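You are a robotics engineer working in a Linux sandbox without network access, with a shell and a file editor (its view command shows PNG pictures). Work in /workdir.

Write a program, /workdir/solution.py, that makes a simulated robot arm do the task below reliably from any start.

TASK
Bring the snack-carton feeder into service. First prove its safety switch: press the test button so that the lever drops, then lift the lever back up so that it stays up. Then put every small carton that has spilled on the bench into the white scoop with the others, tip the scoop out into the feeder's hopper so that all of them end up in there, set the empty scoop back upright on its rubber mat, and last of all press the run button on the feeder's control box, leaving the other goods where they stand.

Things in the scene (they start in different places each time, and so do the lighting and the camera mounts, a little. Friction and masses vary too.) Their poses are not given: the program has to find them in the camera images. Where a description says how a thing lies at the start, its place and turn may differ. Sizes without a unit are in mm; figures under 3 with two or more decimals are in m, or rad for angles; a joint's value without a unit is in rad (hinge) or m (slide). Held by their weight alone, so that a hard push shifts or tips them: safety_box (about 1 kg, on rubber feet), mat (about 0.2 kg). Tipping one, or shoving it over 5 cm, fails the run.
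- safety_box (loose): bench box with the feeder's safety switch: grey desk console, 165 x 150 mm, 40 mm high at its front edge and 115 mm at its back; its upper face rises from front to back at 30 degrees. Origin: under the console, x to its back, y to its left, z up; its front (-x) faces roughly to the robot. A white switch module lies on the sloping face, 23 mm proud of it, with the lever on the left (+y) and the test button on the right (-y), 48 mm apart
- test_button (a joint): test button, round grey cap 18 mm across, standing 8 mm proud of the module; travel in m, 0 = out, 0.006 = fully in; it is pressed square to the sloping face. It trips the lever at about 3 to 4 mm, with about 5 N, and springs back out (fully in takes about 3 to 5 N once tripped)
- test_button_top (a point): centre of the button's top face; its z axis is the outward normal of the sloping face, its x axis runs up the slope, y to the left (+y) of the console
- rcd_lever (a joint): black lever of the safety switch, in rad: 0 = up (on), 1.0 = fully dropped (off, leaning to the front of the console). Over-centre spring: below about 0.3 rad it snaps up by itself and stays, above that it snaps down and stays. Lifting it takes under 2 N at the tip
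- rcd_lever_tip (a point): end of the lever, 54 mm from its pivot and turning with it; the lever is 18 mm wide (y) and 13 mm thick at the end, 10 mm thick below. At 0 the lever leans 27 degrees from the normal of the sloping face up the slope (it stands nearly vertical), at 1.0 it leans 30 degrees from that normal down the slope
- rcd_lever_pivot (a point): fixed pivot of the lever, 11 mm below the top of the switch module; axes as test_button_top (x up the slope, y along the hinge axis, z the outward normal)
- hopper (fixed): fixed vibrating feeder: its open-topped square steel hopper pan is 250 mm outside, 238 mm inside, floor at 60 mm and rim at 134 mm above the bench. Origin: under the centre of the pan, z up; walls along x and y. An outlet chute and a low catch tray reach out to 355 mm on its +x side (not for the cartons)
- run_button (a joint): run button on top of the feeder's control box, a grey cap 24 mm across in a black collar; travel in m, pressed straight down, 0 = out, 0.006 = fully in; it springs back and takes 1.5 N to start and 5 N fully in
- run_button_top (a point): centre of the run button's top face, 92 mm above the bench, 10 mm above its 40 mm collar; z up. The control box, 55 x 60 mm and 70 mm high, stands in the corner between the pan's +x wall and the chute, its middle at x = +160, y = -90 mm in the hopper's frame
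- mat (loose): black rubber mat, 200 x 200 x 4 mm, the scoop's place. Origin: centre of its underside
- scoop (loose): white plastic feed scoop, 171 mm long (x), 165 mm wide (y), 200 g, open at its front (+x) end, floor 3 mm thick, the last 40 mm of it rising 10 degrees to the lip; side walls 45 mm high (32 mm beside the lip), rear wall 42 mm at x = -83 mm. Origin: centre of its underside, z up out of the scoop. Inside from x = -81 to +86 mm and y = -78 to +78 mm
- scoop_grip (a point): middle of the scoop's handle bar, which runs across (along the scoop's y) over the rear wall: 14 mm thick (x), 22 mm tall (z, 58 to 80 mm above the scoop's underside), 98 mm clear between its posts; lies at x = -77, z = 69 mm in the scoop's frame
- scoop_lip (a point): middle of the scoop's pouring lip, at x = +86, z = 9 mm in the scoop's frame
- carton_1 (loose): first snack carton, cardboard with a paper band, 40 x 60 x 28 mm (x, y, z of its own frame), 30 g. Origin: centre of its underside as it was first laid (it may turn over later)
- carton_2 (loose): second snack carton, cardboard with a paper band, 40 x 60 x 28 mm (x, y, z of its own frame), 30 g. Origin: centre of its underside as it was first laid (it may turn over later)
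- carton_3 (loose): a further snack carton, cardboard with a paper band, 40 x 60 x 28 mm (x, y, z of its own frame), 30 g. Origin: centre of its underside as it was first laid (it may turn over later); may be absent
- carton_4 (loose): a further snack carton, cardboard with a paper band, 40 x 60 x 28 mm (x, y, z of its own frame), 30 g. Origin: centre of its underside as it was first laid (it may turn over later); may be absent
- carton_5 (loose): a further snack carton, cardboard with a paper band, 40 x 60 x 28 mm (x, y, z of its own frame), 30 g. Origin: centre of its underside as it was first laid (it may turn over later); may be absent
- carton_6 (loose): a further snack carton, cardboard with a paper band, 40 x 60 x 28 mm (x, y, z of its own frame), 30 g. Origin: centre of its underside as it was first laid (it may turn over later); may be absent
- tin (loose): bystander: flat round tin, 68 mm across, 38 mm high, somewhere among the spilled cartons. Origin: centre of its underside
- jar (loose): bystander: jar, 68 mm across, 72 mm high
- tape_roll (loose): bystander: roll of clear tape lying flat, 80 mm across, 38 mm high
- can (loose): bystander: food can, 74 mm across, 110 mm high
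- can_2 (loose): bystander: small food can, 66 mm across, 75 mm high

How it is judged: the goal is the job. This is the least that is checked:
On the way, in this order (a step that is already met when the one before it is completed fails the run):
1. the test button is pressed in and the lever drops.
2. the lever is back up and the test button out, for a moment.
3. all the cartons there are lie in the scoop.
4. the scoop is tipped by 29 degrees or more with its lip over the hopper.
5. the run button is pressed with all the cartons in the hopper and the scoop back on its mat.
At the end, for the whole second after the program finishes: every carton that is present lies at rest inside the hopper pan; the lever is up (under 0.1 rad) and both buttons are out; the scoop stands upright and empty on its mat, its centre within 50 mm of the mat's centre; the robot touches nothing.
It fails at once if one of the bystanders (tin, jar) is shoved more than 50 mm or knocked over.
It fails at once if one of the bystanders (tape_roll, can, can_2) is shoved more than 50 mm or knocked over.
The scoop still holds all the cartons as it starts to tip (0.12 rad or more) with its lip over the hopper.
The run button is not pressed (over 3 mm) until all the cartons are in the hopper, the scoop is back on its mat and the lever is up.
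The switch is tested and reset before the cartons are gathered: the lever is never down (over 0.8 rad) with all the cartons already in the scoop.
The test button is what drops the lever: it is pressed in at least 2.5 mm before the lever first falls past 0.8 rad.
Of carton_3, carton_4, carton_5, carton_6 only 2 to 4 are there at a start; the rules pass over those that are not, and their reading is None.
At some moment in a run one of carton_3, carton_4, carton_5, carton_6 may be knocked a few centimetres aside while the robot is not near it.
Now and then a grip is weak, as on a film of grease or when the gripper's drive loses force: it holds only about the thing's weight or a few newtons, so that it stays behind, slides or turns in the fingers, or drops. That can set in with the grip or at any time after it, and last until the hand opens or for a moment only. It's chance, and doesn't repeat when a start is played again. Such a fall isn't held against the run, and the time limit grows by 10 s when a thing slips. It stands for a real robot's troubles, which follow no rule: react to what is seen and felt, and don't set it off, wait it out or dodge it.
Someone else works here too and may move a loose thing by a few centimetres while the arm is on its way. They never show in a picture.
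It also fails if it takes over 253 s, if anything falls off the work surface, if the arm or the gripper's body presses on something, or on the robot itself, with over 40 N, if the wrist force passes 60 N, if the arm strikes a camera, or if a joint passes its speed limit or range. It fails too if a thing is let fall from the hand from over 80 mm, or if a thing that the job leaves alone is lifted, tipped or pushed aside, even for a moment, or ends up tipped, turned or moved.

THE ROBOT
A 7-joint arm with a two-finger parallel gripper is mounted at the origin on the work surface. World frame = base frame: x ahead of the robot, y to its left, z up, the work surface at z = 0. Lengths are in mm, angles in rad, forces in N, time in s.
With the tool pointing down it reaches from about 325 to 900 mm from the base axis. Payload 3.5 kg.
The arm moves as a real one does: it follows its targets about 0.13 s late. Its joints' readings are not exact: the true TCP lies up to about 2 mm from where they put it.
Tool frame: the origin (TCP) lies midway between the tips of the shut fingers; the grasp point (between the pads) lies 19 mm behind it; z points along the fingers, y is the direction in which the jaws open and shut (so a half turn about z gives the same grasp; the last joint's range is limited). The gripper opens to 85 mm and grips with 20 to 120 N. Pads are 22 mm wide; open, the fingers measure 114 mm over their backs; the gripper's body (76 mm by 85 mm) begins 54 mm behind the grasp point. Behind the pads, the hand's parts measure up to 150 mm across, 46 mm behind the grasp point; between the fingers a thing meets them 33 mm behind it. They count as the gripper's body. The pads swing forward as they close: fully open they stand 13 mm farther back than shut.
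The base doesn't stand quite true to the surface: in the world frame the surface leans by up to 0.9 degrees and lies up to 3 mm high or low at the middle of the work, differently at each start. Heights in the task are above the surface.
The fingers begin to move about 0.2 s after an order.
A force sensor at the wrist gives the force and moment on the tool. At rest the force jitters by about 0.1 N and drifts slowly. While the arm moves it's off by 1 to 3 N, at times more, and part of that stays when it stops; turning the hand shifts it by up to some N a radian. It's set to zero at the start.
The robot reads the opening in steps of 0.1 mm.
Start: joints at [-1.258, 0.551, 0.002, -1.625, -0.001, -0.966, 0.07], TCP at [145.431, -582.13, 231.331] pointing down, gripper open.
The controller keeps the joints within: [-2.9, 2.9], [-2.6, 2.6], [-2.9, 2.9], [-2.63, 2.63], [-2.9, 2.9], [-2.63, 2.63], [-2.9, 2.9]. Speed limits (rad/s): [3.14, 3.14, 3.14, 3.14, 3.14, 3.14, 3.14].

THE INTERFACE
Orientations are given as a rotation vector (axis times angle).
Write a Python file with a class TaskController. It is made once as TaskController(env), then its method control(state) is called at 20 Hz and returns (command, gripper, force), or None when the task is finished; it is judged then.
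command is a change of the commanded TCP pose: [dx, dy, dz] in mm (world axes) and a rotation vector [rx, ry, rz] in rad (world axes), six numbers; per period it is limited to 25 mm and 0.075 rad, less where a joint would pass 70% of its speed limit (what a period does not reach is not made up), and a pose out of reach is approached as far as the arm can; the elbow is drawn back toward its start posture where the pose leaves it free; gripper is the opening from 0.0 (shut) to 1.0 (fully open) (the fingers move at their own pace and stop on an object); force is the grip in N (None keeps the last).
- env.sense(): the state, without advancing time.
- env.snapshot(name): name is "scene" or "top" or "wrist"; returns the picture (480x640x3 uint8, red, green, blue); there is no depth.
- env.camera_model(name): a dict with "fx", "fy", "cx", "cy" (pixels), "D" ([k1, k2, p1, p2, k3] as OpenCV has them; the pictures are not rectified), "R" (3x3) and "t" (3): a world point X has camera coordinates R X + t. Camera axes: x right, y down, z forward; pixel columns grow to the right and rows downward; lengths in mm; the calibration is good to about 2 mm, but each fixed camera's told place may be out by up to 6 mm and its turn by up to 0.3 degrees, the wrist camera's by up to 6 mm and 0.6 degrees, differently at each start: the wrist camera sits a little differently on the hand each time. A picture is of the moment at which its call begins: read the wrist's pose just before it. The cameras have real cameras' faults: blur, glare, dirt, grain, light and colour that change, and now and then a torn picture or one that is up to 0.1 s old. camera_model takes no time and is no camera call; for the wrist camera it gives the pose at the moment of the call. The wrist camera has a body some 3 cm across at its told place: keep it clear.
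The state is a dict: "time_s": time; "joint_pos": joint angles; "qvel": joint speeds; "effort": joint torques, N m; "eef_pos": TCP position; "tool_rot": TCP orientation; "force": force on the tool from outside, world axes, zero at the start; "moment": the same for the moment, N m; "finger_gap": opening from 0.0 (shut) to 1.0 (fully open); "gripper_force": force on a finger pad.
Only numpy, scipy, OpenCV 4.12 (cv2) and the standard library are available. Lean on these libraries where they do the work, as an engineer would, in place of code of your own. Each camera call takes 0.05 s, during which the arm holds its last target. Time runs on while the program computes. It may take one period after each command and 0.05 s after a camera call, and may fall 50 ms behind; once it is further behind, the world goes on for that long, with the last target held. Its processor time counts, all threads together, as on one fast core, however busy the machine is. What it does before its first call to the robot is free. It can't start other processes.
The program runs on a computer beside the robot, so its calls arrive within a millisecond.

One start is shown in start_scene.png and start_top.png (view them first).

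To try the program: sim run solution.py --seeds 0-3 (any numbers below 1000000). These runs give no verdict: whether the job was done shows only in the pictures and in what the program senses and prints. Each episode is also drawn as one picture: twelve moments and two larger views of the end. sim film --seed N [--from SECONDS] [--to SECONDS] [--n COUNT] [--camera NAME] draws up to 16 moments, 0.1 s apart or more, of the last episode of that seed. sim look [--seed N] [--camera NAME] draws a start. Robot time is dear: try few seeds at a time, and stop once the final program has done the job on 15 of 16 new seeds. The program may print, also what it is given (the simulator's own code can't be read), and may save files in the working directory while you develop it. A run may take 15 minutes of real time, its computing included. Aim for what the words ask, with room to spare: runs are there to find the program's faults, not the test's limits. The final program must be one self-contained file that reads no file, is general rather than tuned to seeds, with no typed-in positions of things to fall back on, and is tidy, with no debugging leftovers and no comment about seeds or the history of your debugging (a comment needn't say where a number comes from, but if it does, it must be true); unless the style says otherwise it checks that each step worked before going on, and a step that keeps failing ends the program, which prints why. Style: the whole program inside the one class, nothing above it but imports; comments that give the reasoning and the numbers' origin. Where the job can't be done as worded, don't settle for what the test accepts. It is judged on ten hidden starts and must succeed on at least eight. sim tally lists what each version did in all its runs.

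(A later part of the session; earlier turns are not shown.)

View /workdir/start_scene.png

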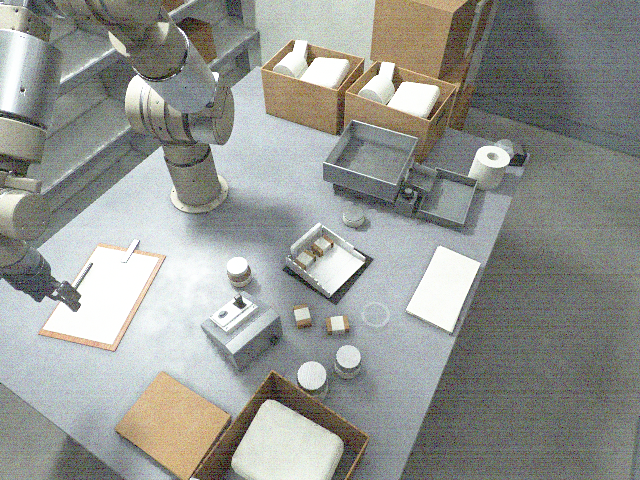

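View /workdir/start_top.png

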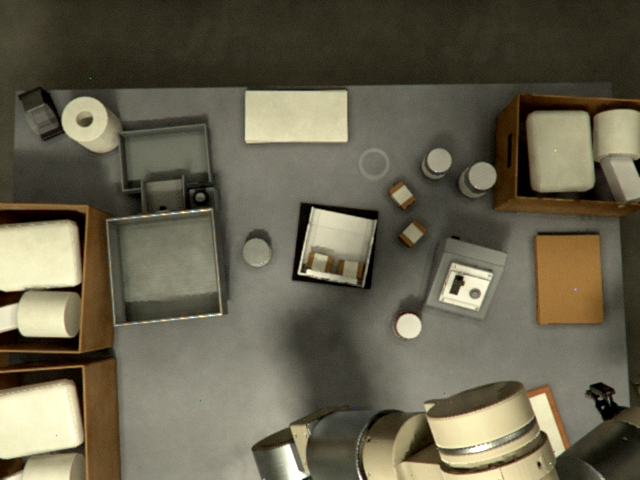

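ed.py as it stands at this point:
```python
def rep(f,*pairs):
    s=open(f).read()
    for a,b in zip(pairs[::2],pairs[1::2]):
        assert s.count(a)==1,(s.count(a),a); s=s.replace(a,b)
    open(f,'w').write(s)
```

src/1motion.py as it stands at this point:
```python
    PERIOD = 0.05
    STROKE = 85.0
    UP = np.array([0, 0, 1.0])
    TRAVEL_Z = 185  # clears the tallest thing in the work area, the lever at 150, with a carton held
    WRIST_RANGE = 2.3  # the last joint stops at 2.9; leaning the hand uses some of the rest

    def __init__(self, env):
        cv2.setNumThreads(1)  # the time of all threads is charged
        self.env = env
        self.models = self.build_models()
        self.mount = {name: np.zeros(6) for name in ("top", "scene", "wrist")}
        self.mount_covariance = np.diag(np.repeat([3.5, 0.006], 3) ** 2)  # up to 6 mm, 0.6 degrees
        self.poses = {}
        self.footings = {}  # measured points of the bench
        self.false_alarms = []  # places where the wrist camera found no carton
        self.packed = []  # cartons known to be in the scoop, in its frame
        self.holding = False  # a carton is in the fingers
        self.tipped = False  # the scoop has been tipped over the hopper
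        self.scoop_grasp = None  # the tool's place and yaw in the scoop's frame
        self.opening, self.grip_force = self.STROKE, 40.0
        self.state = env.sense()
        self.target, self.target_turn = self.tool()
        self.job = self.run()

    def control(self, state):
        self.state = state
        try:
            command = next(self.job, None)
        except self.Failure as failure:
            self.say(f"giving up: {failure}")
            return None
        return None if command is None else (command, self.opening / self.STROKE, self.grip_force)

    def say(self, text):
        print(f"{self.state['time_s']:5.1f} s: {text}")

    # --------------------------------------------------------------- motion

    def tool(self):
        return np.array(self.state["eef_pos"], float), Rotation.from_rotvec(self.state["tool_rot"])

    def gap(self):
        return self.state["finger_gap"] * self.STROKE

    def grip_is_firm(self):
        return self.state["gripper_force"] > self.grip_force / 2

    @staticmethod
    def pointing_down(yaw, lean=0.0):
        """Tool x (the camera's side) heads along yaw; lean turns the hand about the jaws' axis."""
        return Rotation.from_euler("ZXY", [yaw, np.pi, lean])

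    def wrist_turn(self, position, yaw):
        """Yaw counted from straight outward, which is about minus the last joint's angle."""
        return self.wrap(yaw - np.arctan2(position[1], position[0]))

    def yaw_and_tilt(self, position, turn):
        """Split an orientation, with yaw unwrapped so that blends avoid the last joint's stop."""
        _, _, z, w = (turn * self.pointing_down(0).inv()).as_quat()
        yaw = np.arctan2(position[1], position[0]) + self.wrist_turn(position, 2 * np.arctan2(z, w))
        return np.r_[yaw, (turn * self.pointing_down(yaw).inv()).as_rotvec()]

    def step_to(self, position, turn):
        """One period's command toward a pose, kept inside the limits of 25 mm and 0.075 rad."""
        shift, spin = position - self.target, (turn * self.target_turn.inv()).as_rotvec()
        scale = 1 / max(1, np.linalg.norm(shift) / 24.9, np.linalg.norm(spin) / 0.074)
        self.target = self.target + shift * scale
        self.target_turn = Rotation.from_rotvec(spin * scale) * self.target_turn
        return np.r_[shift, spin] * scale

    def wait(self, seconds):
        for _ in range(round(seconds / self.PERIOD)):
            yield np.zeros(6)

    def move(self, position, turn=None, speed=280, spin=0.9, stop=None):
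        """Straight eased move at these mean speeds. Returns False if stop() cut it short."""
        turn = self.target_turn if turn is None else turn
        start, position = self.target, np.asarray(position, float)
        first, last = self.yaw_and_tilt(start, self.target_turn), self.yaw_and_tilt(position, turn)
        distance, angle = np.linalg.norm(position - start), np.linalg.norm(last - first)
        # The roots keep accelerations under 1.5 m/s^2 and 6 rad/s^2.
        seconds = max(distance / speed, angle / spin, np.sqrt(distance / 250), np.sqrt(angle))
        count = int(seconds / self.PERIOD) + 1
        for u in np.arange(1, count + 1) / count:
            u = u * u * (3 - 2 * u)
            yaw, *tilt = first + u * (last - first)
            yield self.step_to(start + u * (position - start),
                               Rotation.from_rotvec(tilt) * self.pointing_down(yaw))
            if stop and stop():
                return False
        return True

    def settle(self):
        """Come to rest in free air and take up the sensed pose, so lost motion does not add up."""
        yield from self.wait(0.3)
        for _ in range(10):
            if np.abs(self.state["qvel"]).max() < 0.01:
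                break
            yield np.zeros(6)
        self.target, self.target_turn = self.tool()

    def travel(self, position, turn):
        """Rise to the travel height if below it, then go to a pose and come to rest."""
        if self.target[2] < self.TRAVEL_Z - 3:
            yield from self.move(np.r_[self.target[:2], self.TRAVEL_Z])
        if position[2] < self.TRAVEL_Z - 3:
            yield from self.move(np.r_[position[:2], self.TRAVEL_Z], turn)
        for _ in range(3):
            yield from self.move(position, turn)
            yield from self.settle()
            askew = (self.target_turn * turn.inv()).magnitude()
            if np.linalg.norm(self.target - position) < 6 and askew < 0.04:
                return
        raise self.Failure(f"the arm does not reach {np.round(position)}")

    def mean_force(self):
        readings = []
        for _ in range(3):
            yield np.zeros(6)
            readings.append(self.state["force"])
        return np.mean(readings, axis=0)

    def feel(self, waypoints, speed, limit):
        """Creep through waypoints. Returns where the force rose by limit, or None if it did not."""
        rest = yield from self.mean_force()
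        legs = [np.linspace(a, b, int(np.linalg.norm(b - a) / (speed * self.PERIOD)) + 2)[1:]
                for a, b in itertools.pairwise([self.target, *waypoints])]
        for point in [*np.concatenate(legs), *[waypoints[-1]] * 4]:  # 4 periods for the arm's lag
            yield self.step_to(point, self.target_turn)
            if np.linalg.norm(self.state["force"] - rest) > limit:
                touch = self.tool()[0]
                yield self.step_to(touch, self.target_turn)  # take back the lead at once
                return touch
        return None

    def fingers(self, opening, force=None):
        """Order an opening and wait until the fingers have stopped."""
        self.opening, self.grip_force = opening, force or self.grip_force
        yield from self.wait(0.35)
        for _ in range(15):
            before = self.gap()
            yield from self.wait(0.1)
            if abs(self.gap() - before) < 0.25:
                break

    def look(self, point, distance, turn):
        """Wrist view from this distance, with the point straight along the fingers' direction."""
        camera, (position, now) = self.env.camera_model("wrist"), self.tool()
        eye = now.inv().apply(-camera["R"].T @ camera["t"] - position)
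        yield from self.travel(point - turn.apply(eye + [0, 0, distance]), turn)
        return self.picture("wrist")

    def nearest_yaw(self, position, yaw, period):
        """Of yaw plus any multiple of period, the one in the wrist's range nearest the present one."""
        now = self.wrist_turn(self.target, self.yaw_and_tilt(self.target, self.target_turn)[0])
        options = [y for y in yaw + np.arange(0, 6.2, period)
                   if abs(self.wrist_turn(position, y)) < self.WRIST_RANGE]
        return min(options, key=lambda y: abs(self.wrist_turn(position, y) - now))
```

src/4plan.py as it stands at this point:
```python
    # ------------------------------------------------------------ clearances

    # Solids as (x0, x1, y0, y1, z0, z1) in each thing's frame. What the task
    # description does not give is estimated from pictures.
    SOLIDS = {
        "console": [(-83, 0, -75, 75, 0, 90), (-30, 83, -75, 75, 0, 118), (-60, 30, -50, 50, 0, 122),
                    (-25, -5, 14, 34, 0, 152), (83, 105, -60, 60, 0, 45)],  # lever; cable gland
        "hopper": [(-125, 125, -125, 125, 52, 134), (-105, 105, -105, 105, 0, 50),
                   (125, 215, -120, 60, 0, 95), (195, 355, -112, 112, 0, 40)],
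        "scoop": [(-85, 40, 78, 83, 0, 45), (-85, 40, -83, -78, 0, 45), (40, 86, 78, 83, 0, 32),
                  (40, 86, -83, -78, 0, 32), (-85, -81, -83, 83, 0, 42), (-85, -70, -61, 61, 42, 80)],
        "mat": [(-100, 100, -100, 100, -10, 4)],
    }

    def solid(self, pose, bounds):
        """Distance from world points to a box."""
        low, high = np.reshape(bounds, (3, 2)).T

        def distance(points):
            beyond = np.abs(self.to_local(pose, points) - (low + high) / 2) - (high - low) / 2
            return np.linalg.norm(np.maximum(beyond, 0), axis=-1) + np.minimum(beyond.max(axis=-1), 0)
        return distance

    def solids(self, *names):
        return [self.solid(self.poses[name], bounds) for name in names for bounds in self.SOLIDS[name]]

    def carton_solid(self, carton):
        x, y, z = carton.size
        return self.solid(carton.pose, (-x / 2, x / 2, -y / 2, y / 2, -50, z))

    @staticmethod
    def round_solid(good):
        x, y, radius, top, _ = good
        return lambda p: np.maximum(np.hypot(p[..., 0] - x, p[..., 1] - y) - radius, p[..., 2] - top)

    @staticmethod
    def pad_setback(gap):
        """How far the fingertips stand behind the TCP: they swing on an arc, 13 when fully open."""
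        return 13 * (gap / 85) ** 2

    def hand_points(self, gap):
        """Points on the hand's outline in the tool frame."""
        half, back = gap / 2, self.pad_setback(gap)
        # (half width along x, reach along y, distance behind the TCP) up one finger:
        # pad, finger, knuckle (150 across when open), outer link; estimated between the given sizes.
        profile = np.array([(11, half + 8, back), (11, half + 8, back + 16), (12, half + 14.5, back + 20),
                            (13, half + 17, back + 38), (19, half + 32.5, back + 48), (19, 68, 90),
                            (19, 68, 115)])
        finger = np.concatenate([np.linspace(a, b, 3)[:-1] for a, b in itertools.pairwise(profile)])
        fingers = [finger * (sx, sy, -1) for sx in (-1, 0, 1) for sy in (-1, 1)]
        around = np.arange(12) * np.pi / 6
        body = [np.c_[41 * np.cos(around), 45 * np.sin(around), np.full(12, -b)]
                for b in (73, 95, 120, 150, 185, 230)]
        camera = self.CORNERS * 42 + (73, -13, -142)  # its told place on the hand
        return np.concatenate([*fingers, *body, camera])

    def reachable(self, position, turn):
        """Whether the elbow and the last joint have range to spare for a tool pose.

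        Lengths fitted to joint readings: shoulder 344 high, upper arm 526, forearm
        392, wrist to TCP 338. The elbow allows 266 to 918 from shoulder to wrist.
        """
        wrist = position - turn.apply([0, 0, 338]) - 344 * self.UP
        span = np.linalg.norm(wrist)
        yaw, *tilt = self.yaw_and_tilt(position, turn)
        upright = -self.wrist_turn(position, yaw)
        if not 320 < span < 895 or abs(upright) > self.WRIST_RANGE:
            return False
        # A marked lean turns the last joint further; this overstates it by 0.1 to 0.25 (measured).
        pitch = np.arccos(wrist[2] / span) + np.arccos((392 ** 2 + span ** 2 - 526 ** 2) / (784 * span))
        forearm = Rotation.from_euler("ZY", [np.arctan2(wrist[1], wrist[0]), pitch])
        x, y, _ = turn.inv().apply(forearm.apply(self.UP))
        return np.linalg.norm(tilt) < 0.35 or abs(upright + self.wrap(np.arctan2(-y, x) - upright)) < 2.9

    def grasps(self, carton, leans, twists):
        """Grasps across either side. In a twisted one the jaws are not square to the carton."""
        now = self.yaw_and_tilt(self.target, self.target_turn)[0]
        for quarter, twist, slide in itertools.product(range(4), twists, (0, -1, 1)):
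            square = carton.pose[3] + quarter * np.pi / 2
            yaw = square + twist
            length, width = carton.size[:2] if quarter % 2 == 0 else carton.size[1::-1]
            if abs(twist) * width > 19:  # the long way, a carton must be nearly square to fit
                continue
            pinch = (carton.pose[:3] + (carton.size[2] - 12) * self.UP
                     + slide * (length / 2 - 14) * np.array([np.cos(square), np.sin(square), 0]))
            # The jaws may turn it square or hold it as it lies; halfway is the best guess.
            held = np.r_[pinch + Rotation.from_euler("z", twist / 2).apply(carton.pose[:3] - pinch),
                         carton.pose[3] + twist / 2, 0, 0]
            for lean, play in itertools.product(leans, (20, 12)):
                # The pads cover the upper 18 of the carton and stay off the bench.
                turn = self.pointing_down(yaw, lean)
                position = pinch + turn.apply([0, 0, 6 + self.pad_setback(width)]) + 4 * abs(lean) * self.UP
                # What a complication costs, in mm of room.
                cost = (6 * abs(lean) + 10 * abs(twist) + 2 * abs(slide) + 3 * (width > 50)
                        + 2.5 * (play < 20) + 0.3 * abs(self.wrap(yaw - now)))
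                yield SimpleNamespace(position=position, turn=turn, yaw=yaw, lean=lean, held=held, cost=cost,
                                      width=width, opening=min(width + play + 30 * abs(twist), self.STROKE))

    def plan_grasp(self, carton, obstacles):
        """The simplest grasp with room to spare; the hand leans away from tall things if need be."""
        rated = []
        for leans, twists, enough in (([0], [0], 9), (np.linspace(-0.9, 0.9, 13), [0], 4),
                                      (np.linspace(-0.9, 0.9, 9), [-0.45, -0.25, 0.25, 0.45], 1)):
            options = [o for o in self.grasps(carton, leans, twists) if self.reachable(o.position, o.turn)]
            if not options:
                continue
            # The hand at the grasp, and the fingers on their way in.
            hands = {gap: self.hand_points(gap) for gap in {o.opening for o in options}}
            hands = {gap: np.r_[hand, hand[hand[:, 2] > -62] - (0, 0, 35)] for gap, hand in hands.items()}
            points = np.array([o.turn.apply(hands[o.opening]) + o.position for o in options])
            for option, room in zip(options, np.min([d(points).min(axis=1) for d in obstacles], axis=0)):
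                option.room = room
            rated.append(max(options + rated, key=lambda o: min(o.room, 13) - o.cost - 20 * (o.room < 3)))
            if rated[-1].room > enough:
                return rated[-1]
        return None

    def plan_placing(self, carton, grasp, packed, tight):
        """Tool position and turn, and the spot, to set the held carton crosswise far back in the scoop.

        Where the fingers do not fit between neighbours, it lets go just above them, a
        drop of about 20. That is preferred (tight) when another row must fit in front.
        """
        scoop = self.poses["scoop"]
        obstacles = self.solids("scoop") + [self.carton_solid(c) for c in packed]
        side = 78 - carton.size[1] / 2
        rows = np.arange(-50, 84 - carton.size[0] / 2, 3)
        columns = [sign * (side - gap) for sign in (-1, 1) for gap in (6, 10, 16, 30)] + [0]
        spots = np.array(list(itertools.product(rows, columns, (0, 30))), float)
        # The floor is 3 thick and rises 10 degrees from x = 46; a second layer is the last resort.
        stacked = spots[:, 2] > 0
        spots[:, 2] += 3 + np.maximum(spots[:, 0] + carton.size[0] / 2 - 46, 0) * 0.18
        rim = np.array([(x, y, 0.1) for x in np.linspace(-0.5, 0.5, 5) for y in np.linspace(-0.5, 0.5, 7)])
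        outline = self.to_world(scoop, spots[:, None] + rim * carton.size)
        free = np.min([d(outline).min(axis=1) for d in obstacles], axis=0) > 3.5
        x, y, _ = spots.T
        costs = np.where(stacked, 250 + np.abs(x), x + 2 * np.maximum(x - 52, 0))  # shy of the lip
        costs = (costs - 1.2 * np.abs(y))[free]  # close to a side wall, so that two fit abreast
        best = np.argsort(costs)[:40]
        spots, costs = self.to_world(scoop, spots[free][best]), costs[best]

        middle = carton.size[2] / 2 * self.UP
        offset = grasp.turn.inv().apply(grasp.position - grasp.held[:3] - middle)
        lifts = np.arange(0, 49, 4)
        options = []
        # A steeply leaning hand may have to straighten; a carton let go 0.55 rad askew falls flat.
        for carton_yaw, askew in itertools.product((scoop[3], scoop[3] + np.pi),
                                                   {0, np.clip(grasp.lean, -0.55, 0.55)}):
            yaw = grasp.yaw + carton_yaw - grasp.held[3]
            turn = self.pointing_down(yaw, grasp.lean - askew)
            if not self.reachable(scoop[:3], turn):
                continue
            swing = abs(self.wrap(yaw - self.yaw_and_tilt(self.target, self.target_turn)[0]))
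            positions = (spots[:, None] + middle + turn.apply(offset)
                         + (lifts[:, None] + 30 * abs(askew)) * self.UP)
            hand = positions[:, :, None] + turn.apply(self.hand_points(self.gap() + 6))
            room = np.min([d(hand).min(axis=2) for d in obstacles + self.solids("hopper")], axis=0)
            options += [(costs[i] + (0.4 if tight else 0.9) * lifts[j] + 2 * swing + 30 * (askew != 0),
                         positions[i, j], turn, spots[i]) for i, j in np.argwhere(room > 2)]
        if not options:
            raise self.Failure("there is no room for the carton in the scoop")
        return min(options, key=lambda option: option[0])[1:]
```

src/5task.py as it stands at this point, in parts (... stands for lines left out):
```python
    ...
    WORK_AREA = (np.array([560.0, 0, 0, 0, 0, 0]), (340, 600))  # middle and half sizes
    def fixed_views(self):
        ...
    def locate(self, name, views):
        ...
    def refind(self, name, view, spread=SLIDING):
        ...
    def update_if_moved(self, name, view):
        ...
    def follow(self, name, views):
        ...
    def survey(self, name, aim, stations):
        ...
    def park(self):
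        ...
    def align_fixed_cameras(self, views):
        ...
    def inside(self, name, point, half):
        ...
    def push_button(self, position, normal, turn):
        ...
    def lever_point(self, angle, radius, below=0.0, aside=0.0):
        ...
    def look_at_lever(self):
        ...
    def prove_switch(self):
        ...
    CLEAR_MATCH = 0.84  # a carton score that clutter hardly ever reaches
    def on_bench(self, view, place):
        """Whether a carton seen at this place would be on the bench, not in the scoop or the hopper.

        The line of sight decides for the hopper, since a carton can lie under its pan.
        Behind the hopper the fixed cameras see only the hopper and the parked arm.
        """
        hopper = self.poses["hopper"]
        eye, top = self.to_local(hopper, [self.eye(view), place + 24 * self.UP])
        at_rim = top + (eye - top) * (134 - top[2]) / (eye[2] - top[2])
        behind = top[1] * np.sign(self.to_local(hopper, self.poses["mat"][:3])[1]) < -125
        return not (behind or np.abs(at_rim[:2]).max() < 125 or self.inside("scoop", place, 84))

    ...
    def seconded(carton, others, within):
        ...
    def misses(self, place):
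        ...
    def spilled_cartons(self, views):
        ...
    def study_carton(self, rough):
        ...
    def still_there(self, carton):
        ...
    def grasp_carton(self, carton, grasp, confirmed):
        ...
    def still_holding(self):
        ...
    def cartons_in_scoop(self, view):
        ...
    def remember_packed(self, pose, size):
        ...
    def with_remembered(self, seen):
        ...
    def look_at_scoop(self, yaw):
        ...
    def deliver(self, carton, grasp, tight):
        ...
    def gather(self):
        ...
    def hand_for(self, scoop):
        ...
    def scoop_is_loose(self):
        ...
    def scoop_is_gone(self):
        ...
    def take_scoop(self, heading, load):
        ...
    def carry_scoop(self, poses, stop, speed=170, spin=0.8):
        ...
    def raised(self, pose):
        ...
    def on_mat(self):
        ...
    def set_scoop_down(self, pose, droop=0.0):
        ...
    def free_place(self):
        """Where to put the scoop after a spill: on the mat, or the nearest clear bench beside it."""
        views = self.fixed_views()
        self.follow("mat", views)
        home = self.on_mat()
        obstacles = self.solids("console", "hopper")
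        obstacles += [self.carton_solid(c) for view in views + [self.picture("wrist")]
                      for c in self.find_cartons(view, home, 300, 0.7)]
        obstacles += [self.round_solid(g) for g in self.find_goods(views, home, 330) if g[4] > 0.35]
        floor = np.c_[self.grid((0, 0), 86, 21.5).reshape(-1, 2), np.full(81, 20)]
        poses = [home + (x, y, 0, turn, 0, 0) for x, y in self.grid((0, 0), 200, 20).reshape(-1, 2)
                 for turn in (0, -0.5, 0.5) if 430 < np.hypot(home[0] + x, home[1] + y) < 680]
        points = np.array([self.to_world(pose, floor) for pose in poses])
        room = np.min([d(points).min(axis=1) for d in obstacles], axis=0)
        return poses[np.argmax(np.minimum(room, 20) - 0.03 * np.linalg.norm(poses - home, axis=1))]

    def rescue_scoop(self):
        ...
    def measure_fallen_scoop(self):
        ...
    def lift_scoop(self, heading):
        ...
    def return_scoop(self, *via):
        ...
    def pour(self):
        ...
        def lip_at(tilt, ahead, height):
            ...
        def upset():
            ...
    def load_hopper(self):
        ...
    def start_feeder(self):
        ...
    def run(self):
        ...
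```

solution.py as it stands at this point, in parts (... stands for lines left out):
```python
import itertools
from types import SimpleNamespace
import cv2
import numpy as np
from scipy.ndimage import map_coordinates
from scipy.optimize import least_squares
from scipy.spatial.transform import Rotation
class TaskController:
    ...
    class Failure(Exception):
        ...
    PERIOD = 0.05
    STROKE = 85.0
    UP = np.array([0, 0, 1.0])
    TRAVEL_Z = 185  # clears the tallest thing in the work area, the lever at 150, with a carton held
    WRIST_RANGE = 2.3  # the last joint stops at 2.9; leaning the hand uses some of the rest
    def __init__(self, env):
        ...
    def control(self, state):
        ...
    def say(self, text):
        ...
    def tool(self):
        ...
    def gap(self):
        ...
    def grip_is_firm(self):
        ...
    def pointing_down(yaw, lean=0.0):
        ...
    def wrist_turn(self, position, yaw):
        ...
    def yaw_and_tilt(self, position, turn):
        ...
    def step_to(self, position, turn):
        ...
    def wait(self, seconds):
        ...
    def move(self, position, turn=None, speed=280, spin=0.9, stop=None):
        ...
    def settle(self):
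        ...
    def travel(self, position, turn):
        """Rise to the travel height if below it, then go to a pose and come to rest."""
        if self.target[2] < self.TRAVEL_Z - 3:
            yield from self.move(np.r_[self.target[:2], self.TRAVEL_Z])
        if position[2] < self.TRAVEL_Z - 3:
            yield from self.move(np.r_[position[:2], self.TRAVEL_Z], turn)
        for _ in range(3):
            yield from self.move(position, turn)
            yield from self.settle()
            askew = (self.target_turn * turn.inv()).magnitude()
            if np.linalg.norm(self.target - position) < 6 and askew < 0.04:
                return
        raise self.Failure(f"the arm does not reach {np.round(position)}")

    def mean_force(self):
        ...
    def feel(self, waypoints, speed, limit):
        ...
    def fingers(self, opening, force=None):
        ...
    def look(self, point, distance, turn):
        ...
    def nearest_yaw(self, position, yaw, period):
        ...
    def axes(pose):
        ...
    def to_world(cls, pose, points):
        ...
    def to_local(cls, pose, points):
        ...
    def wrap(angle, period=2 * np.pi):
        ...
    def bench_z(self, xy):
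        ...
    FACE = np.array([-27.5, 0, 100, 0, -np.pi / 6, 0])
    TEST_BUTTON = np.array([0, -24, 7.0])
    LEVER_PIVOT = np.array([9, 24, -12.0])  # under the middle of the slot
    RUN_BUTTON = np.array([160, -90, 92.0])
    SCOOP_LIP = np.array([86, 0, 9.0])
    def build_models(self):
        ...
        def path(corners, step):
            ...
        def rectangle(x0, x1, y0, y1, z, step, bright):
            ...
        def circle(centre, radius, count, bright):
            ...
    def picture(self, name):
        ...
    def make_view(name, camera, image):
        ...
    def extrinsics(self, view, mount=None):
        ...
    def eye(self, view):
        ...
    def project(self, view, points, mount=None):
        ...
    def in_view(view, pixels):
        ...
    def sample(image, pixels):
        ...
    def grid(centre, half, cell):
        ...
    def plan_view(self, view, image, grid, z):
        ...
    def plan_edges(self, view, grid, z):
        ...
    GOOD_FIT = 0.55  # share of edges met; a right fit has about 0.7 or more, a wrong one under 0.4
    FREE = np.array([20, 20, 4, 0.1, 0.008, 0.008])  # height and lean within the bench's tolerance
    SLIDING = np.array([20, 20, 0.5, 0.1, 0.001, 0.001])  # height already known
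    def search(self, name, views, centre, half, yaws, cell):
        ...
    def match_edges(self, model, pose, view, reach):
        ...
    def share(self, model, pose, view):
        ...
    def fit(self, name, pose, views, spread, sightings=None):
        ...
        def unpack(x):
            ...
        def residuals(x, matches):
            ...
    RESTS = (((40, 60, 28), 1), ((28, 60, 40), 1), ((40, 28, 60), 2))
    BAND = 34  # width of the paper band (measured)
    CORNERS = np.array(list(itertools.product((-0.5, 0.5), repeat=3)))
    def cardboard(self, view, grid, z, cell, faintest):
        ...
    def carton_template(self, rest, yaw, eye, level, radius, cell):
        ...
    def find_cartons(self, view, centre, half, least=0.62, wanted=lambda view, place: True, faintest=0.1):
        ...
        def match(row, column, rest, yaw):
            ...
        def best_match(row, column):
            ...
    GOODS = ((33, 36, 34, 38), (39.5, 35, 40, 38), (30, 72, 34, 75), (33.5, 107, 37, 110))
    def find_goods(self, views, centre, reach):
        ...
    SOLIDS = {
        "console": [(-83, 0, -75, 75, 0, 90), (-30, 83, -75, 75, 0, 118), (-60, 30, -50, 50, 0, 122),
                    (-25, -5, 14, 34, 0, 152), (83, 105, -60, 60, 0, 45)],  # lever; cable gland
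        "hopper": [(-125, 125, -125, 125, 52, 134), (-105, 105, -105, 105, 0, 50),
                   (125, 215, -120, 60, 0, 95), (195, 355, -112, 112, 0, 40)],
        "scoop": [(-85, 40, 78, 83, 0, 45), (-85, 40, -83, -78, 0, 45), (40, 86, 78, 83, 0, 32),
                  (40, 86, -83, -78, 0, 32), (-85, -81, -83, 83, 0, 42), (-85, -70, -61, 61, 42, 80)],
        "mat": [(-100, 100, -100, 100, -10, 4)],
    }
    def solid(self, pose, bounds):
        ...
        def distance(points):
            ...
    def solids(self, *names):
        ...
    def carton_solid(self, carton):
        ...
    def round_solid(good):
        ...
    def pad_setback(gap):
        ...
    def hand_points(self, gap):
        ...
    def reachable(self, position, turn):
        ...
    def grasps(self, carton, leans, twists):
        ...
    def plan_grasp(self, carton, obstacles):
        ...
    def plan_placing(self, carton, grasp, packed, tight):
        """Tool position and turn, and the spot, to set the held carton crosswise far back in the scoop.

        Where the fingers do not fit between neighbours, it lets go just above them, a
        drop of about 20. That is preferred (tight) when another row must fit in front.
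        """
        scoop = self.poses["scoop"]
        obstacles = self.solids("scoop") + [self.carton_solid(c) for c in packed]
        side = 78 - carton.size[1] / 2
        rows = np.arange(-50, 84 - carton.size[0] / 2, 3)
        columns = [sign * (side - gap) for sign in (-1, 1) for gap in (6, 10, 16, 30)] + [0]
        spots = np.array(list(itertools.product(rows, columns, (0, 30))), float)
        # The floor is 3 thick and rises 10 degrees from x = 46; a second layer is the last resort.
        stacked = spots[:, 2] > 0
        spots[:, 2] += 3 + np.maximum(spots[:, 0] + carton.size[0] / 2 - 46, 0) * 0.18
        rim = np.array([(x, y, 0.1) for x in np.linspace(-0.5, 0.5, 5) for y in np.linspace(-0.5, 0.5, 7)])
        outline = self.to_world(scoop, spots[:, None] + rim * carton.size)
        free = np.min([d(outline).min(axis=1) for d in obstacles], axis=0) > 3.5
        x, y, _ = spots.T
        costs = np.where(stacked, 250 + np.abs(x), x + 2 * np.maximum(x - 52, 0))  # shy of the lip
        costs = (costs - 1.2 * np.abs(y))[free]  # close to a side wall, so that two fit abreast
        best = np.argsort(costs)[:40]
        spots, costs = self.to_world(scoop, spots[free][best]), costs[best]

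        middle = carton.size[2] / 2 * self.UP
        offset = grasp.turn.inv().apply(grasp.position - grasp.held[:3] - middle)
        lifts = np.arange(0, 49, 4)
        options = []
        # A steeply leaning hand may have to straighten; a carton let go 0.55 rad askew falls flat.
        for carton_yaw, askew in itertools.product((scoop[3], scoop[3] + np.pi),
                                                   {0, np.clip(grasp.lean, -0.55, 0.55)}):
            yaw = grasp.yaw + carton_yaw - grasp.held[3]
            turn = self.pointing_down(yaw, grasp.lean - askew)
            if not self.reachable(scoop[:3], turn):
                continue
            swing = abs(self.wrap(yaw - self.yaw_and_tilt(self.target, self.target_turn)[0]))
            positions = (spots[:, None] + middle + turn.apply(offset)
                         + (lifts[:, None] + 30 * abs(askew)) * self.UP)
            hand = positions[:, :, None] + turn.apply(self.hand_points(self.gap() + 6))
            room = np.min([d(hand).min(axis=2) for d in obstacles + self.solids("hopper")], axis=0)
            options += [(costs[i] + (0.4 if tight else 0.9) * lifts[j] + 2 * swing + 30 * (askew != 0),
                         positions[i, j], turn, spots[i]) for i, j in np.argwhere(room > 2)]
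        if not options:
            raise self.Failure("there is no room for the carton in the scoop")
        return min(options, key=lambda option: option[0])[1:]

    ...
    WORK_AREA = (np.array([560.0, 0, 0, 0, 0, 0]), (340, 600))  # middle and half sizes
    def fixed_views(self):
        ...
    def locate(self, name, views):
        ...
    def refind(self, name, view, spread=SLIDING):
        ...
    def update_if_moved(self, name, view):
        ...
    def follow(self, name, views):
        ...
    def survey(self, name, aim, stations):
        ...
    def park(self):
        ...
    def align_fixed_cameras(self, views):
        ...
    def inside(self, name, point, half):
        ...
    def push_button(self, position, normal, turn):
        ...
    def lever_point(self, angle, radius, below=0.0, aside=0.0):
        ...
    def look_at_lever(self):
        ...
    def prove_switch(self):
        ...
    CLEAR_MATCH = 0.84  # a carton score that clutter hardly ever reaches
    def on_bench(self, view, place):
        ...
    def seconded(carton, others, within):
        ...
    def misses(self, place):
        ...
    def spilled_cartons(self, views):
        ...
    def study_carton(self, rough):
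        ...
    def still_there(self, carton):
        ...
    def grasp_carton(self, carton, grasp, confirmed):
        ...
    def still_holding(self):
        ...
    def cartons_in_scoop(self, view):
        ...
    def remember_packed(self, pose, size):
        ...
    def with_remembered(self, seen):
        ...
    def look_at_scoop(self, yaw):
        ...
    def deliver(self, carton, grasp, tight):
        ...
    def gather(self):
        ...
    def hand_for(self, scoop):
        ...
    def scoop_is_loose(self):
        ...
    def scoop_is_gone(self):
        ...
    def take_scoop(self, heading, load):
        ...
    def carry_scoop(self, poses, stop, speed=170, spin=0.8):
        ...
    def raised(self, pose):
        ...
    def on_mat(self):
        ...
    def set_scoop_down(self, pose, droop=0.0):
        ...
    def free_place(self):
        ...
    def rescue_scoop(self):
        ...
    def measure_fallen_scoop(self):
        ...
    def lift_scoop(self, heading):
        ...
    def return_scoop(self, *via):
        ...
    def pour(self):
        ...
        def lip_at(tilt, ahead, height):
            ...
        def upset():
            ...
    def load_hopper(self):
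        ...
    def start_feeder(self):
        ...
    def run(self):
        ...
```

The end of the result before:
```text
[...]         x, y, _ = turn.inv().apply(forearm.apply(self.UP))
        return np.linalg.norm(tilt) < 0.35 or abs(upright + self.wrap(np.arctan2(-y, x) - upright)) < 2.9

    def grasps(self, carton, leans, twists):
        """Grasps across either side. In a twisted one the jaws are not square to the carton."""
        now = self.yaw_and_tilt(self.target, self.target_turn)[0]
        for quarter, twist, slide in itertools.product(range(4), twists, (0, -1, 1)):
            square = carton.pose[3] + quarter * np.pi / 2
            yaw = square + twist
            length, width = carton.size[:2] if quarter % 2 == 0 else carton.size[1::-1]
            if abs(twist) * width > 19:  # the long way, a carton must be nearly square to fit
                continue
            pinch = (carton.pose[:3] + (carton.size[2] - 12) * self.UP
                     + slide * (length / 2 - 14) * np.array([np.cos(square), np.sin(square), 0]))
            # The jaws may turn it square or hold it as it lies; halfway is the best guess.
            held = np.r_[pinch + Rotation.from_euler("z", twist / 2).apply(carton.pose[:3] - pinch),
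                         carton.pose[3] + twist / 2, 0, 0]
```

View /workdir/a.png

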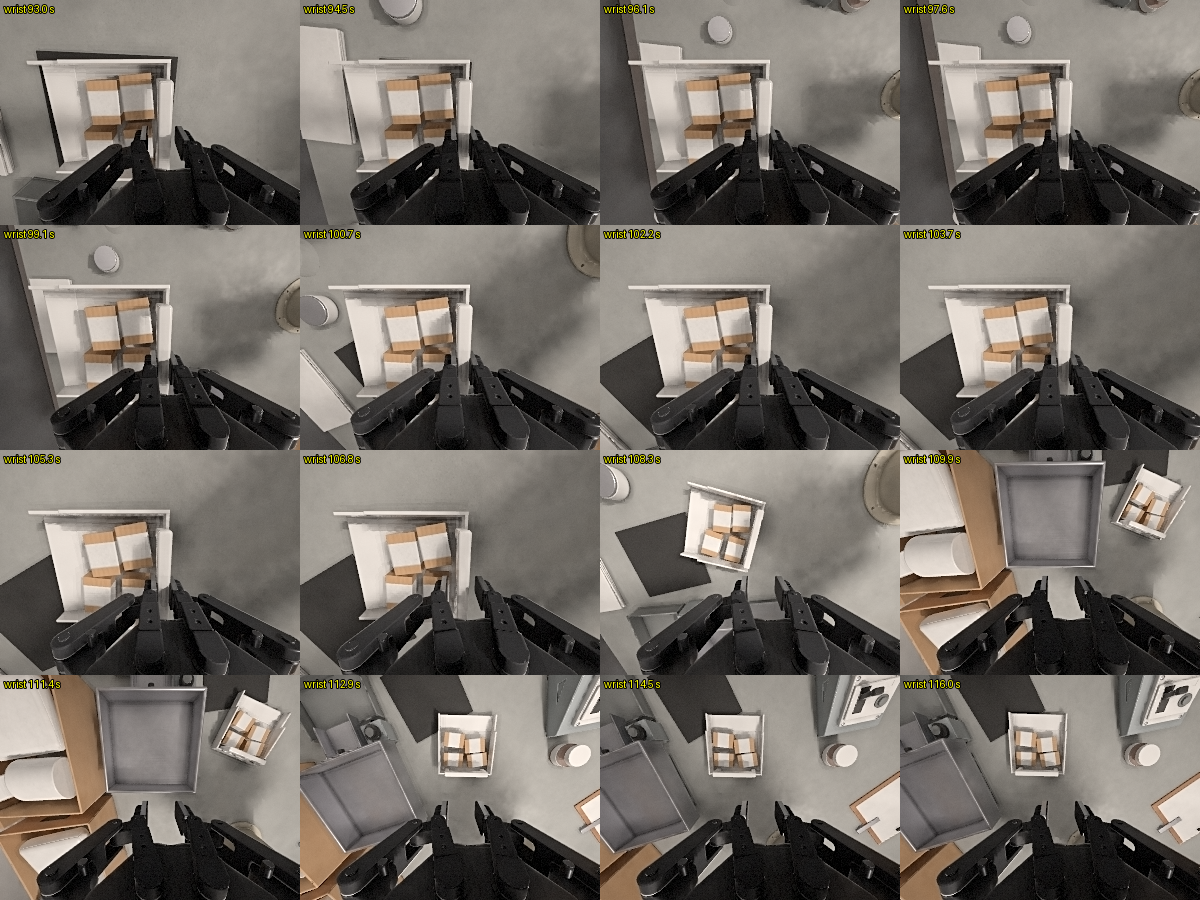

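```bash
cd /workdir && python3 - <<'E'
import re,glob,pickle,numpy as np
from scipy.spatial.transform import Rotation as R
real=[];fp=[]
for f in sorted(glob.glob('d/run*.txt')):
    t=open(f).read()
    g=[np.array(m.split(),float)[:2] for m in re.findall(r'grasp \[(.*?)\]',t)]; real+=g
    for cam,z,l in re.findall(r'cartons (top|scene) \d+ z(\S+) (.*)',t):
        for x,y,h,s in re.findall(r"'(-?\d+),(-?\d+),-?\d+d h(\d+):(\S+?)'",l):
            p=np.array([x,y],float)
            if float(s)>.68 and (abs(p[1])>380 or np.hypot(*p)>760 or np.hypot(*p)<380): fp.append((f[5:-4],cam,x,y,h,s,round(np.hypot(*p))))
    D=pickle.load(open(f[:-3]+'pkl','rb'))
    P=np.array([l[0]['eef_pos'] for l in D['L']]); W=P-R.from_rotvec([l[0]['tool_rot'] for l in D['L']]).apply([0,0,338])
    print(f,'tcp r %.0f..%.0f wrist r %.0f..%.0f span %.0f..%.0f'%(np.hypot(*P.T[:2]).min(),np.hypot(*P.T[:2]).max(),np.hypot(*W.T[:2]).min(),np.hypot(*W.T[:2]).max(),np.linalg.norm(W-[0,0,344],axis=1).min(),np.linalg.norm(W-[0,0,344],axis=1).max()))
real=np.array(real); print(real.min(0),real.max(0),np.hypot(*real.T).min(),np.hypot(*real.T).max())
for x in fp: print(*x)
E
grep -n "raise self.Failure" solution.py
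```

```text
d/run1.txt tcp r 352..735 wrist r 352..769 span 419..789
d/run108.txt tcp r 391..709 wrist r 390..707 span 450..729
d/run11.txt tcp r 454..706 wrist r 451..754 span 492..773
d/run110.txt tcp r 522..683 wrist r 542..786 span 548..806
d/run12.txt tcp r 358..764 wrist r 358..745 span 425..812
d/run2.txt tcp r 394..691 wrist r 394..692 span 483..766
d/run20.txt tcp r 369..679 wrist r 369..768 span 425..788
d/run21.txt tcp r 341..643 wrist r 341..712 span 400..736
d/run22.txt tcp r 346..703 wrist r 346..810 span 440..828
d/run23.txt tcp r 344..646 wrist r 344..744 span 421..767
d/run24.txt tcp r 387..758 wrist r 388..758 span 396..804
d/run25.txt tcp r 359..698 wrist r 360..698 span 431..750
d/run26.txt tcp r 417..686 wrist r 416..721 span 420..769
d/run27.txt tcp r 355..715 wrist r 355..807 span 430..825
d/run28.txt tcp r 376..662 wrist r 375..709 span 417..740
d/run3.txt tcp r 281..664 wrist r 280..728 span 342..749
d/run6.txt tcp r 411..689 wrist r 411..708 span 474..737
d/run9.txt tcp r 298..705 wrist r 298..755 span 386..759
[ 361.99 -354.69] [716.02 205.99] 416.4956664840584 763.2875377601812
1 top 302 458 60 0.71 549
108 scene 840 -478 28 0.71 966
11 top 342 152 60 0.94 374
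11 top 342 155 28 0.87 375
11 top 349 50 40 0.80 353
11 scene 352 50 40 0.85 356
12 top 712 -268 28 0.83 761
21 top 320 178 40 0.78 366
21 top 282 182 28 0.82 336
21 top 245 185 28 0.76 307
21 top 235 172 28 0.72 291
21 scene 320 -568 40 0.69 652
21 top 320 178 40 0.79 366
21 top 280 185 28 0.81 336
21 top 250 182 28 0.73 309
21 scene 320 -568 40 0.70 652
21 top 335 178 28 0.82 379
21 top 268 185 28 0.80 326
21 top 285 175 40 0.72 334
21 top 248 178 28 0.70 305
21 scene 320 -568 40 0.69 652
22 top 640 -408 60 0.71 759
22 top 735 -350 60 0.69 814
22 top 640 -405 60 0.71 757
22 top 732 -350 60 0.70 811
22 top 638 -408 60 0.70 757
23 top 248 492 28 0.79 551
23 top 248 495 28 0.75 554
23 top 248 495 28 0.77 554
24 top 750 -370 60 0.70 836
24 top 780 515 28 0.69 935
24 top 750 -370 60 0.71 836
24 top 778 515 28 0.70 933
24 top 295 -212 60 0.70 363
24 top 750 -370 60 0.70 836
24 top 298 -212 60 0.70 366
24 top 778 515 28 0.69 933
24 top 295 -212 60 0.70 363
24 top 780 515 28 0.70 935
24 top 755 -368 60 0.69 840
24 top 778 515 28 0.71 933
24 top 750 -370 60 0.70 836
25 scene 501 411 28 0.91 648
25 scene 423 391 28 0.90 576
26 top 332 452 60 0.71 561
26 scene 430 381 28 0.83 575
26 scene 437 426 28 0.81 610
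26 scene 522 433 28 0.78 678
27 scene 534 415 28 0.80 676
28 scene 381 387 28 0.87 543
28 scene 454 402 28 0.84 606
28 scene 469 430 28 0.75 636
3 scene 680 -408 28 0.70 793
3 scene 680 -408 28 0.70 793
3 scene 680 -408 28 0.70 793
6 scene 702 -408 28 0.75 812
6 scene 702 -408 28 0.75 812
6 scene 702 -408 28 0.76 812
9 top 878 -630 60 0.72 1081
139:        raise self.Failure(f"the arm does not reach {np.round(position)}")
763:            raise self.Failure("there is no room for the carton in the scoop")
822:        raise self.Failure(f"cannot make out the {name}")
882:        raise self.Failure("lost sight of the console")
902:            raise self.Failure("the test button does not drop the lever")
919:            raise self.Failure("the lever does not stay up")
1087:        raise self.Failure("lost sight of the scoop")
1144:        raise self.Failure("a carton is still on the bench")
1184:        raise self.Failure("cannot grip the scoop")
1272:            raise self.Failure("the scoop has fallen over or cannot be found")
1291:        raise self.Failure("the scoop keeps slipping")
1351:        raise self.Failure("cannot get the scoop emptied and back on its mat")
1360:            raise self.Failure("the cartons are not in the hopper")
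1374:        raise self.Failure("the run button does not go in")
```

```bash
cd /workdir && python3 - <<'E'
from ed import rep
rep('src/1motion.py','''        yield from self.travel(point - turn.apply(eye + [0, 0, distance]), turn)
''','''        # Toward either end of the elbow's range (see reachable), make do with the nearest stand.
        wrist = point - turn.apply(eye + [0, 0, distance + self.HAND_LENGTH])
        radius = np.linalg.norm(wrist[:2])
        wrist[:2] *= np.clip(radius, 280, np.sqrt(885 ** 2 - (wrist[2] - self.SHOULDER_Z) ** 2)) / radius
        yield from self.travel(wrist + turn.apply([0, 0, self.HAND_LENGTH]), turn)
''')
import glob
for f in glob.glob('src/*.py'):
    if 'WRIST_RANGE = ' in open(f).read():
        rep(f,'uses some of the rest\n','uses some of the rest\n    SHOULDER_Z, HAND_LENGTH = 344, 338  # the latter from wrist to TCP; fitted to joint readings\n')
rep('src/4plan.py','''        Lengths fitted to joint readings: shoulder 344 high, upper arm 526, forearm
        392, wrist to TCP 338. The elbow allows 266 to 918 from shoulder to wrist.
''','''        Upper arm 526 and forearm 392 (fitted to joint readings) allow 266 to 918 from shoulder to wrist.
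''','turn.apply([0, 0, 338]) - 344 * self.UP','turn.apply([0, 0, self.HAND_LENGTH]) - self.SHOULDER_Z * self.UP')
rep('src/5task.py','''        Behind the hopper the fixed cameras see only the hopper and the parked arm.
        """
''','''        Behind the hopper the fixed cameras see only the hopper and the parked arm.
        What is out of the arm's reach is taken for the big cardboard crates.
        """
        if np.linalg.norm(place[:2]) > 900:
            return False
''',
'''        obstacles = self.solids("console", "hopper")
        obstacles += [self.carton_solid(c) for view in views + [self.picture("wrist")]
                      for c in self.find_cartons(view, home, 300, 0.7)]
''','''        (position, turn), (grip, side) = self.tool(), self.scoop_grasp
        load = position + (turn * self.pointing_down(side).inv()).apply(20 * self.UP - grip)

        def spilled(view, place):
            """False where the line of sight passes through the held scoop."""
            eye = self.eye(view)
            return np.linalg.norm(np.cross(load - eye, place - eye)) > 95 * np.linalg.norm(place - eye)

        obstacles = self.solids("console", "hopper")
        obstacles += [self.carton_solid(c) for view in views + [self.picture("wrist")]
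                      for c in self.find_cartons(view, home, 300, 0.7, spilled)]
''')
E
sed -i 's/What is out of the arm.s reach is taken for the big cardboard crates./Cardboard beyond the arm'"'"'s reach belongs to the big crates./' src/5task.py
cat h_slip.py; python3 -c "
import cv2,numpy as np
cv2.imwrite('a.png',np.vstack([cv2.imread(f'pics/film_59_{s}.png')[675:] for s in (112,113,115)]))"
```

View /workdir/a.png

```text
_B2=TaskController
class TaskController(_B2):
    MODE={'05272544':(1,0.9,17,99),'05359493':(1,0.9,40,0.5),'05304071':(1,0.7,0,99)}
    def prove_switch(s):
        yield from s.survey("console", s.FACE[:3],[(-1.2, -0.35, 300), (0, 0, 330), (np.pi / 2, 0.35, 260)])
    def gather(s):
        if hasattr(s,'n'): yield from super().gather()
        else: s.n=0; s.t0=None
    def carry_scoop(s,*a,**k):
        if s.n==s.MODE[s.key][0]: s.t0=s.state['time_s']+s.MODE[s.key][1]
        s.n+=1
        return (yield from super().carry_scoop(*a,**k))
    def control(s,st):
        r=super().control(st)
        if r and getattr(s,'t0',None):
            m=s.MODE[s.key]
            if r[1]>0: s.t0=None
            elif s.t0<st['time_s']<s.t0+m[3]: r=(r[0],m[2]/85,20)
        return r
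```

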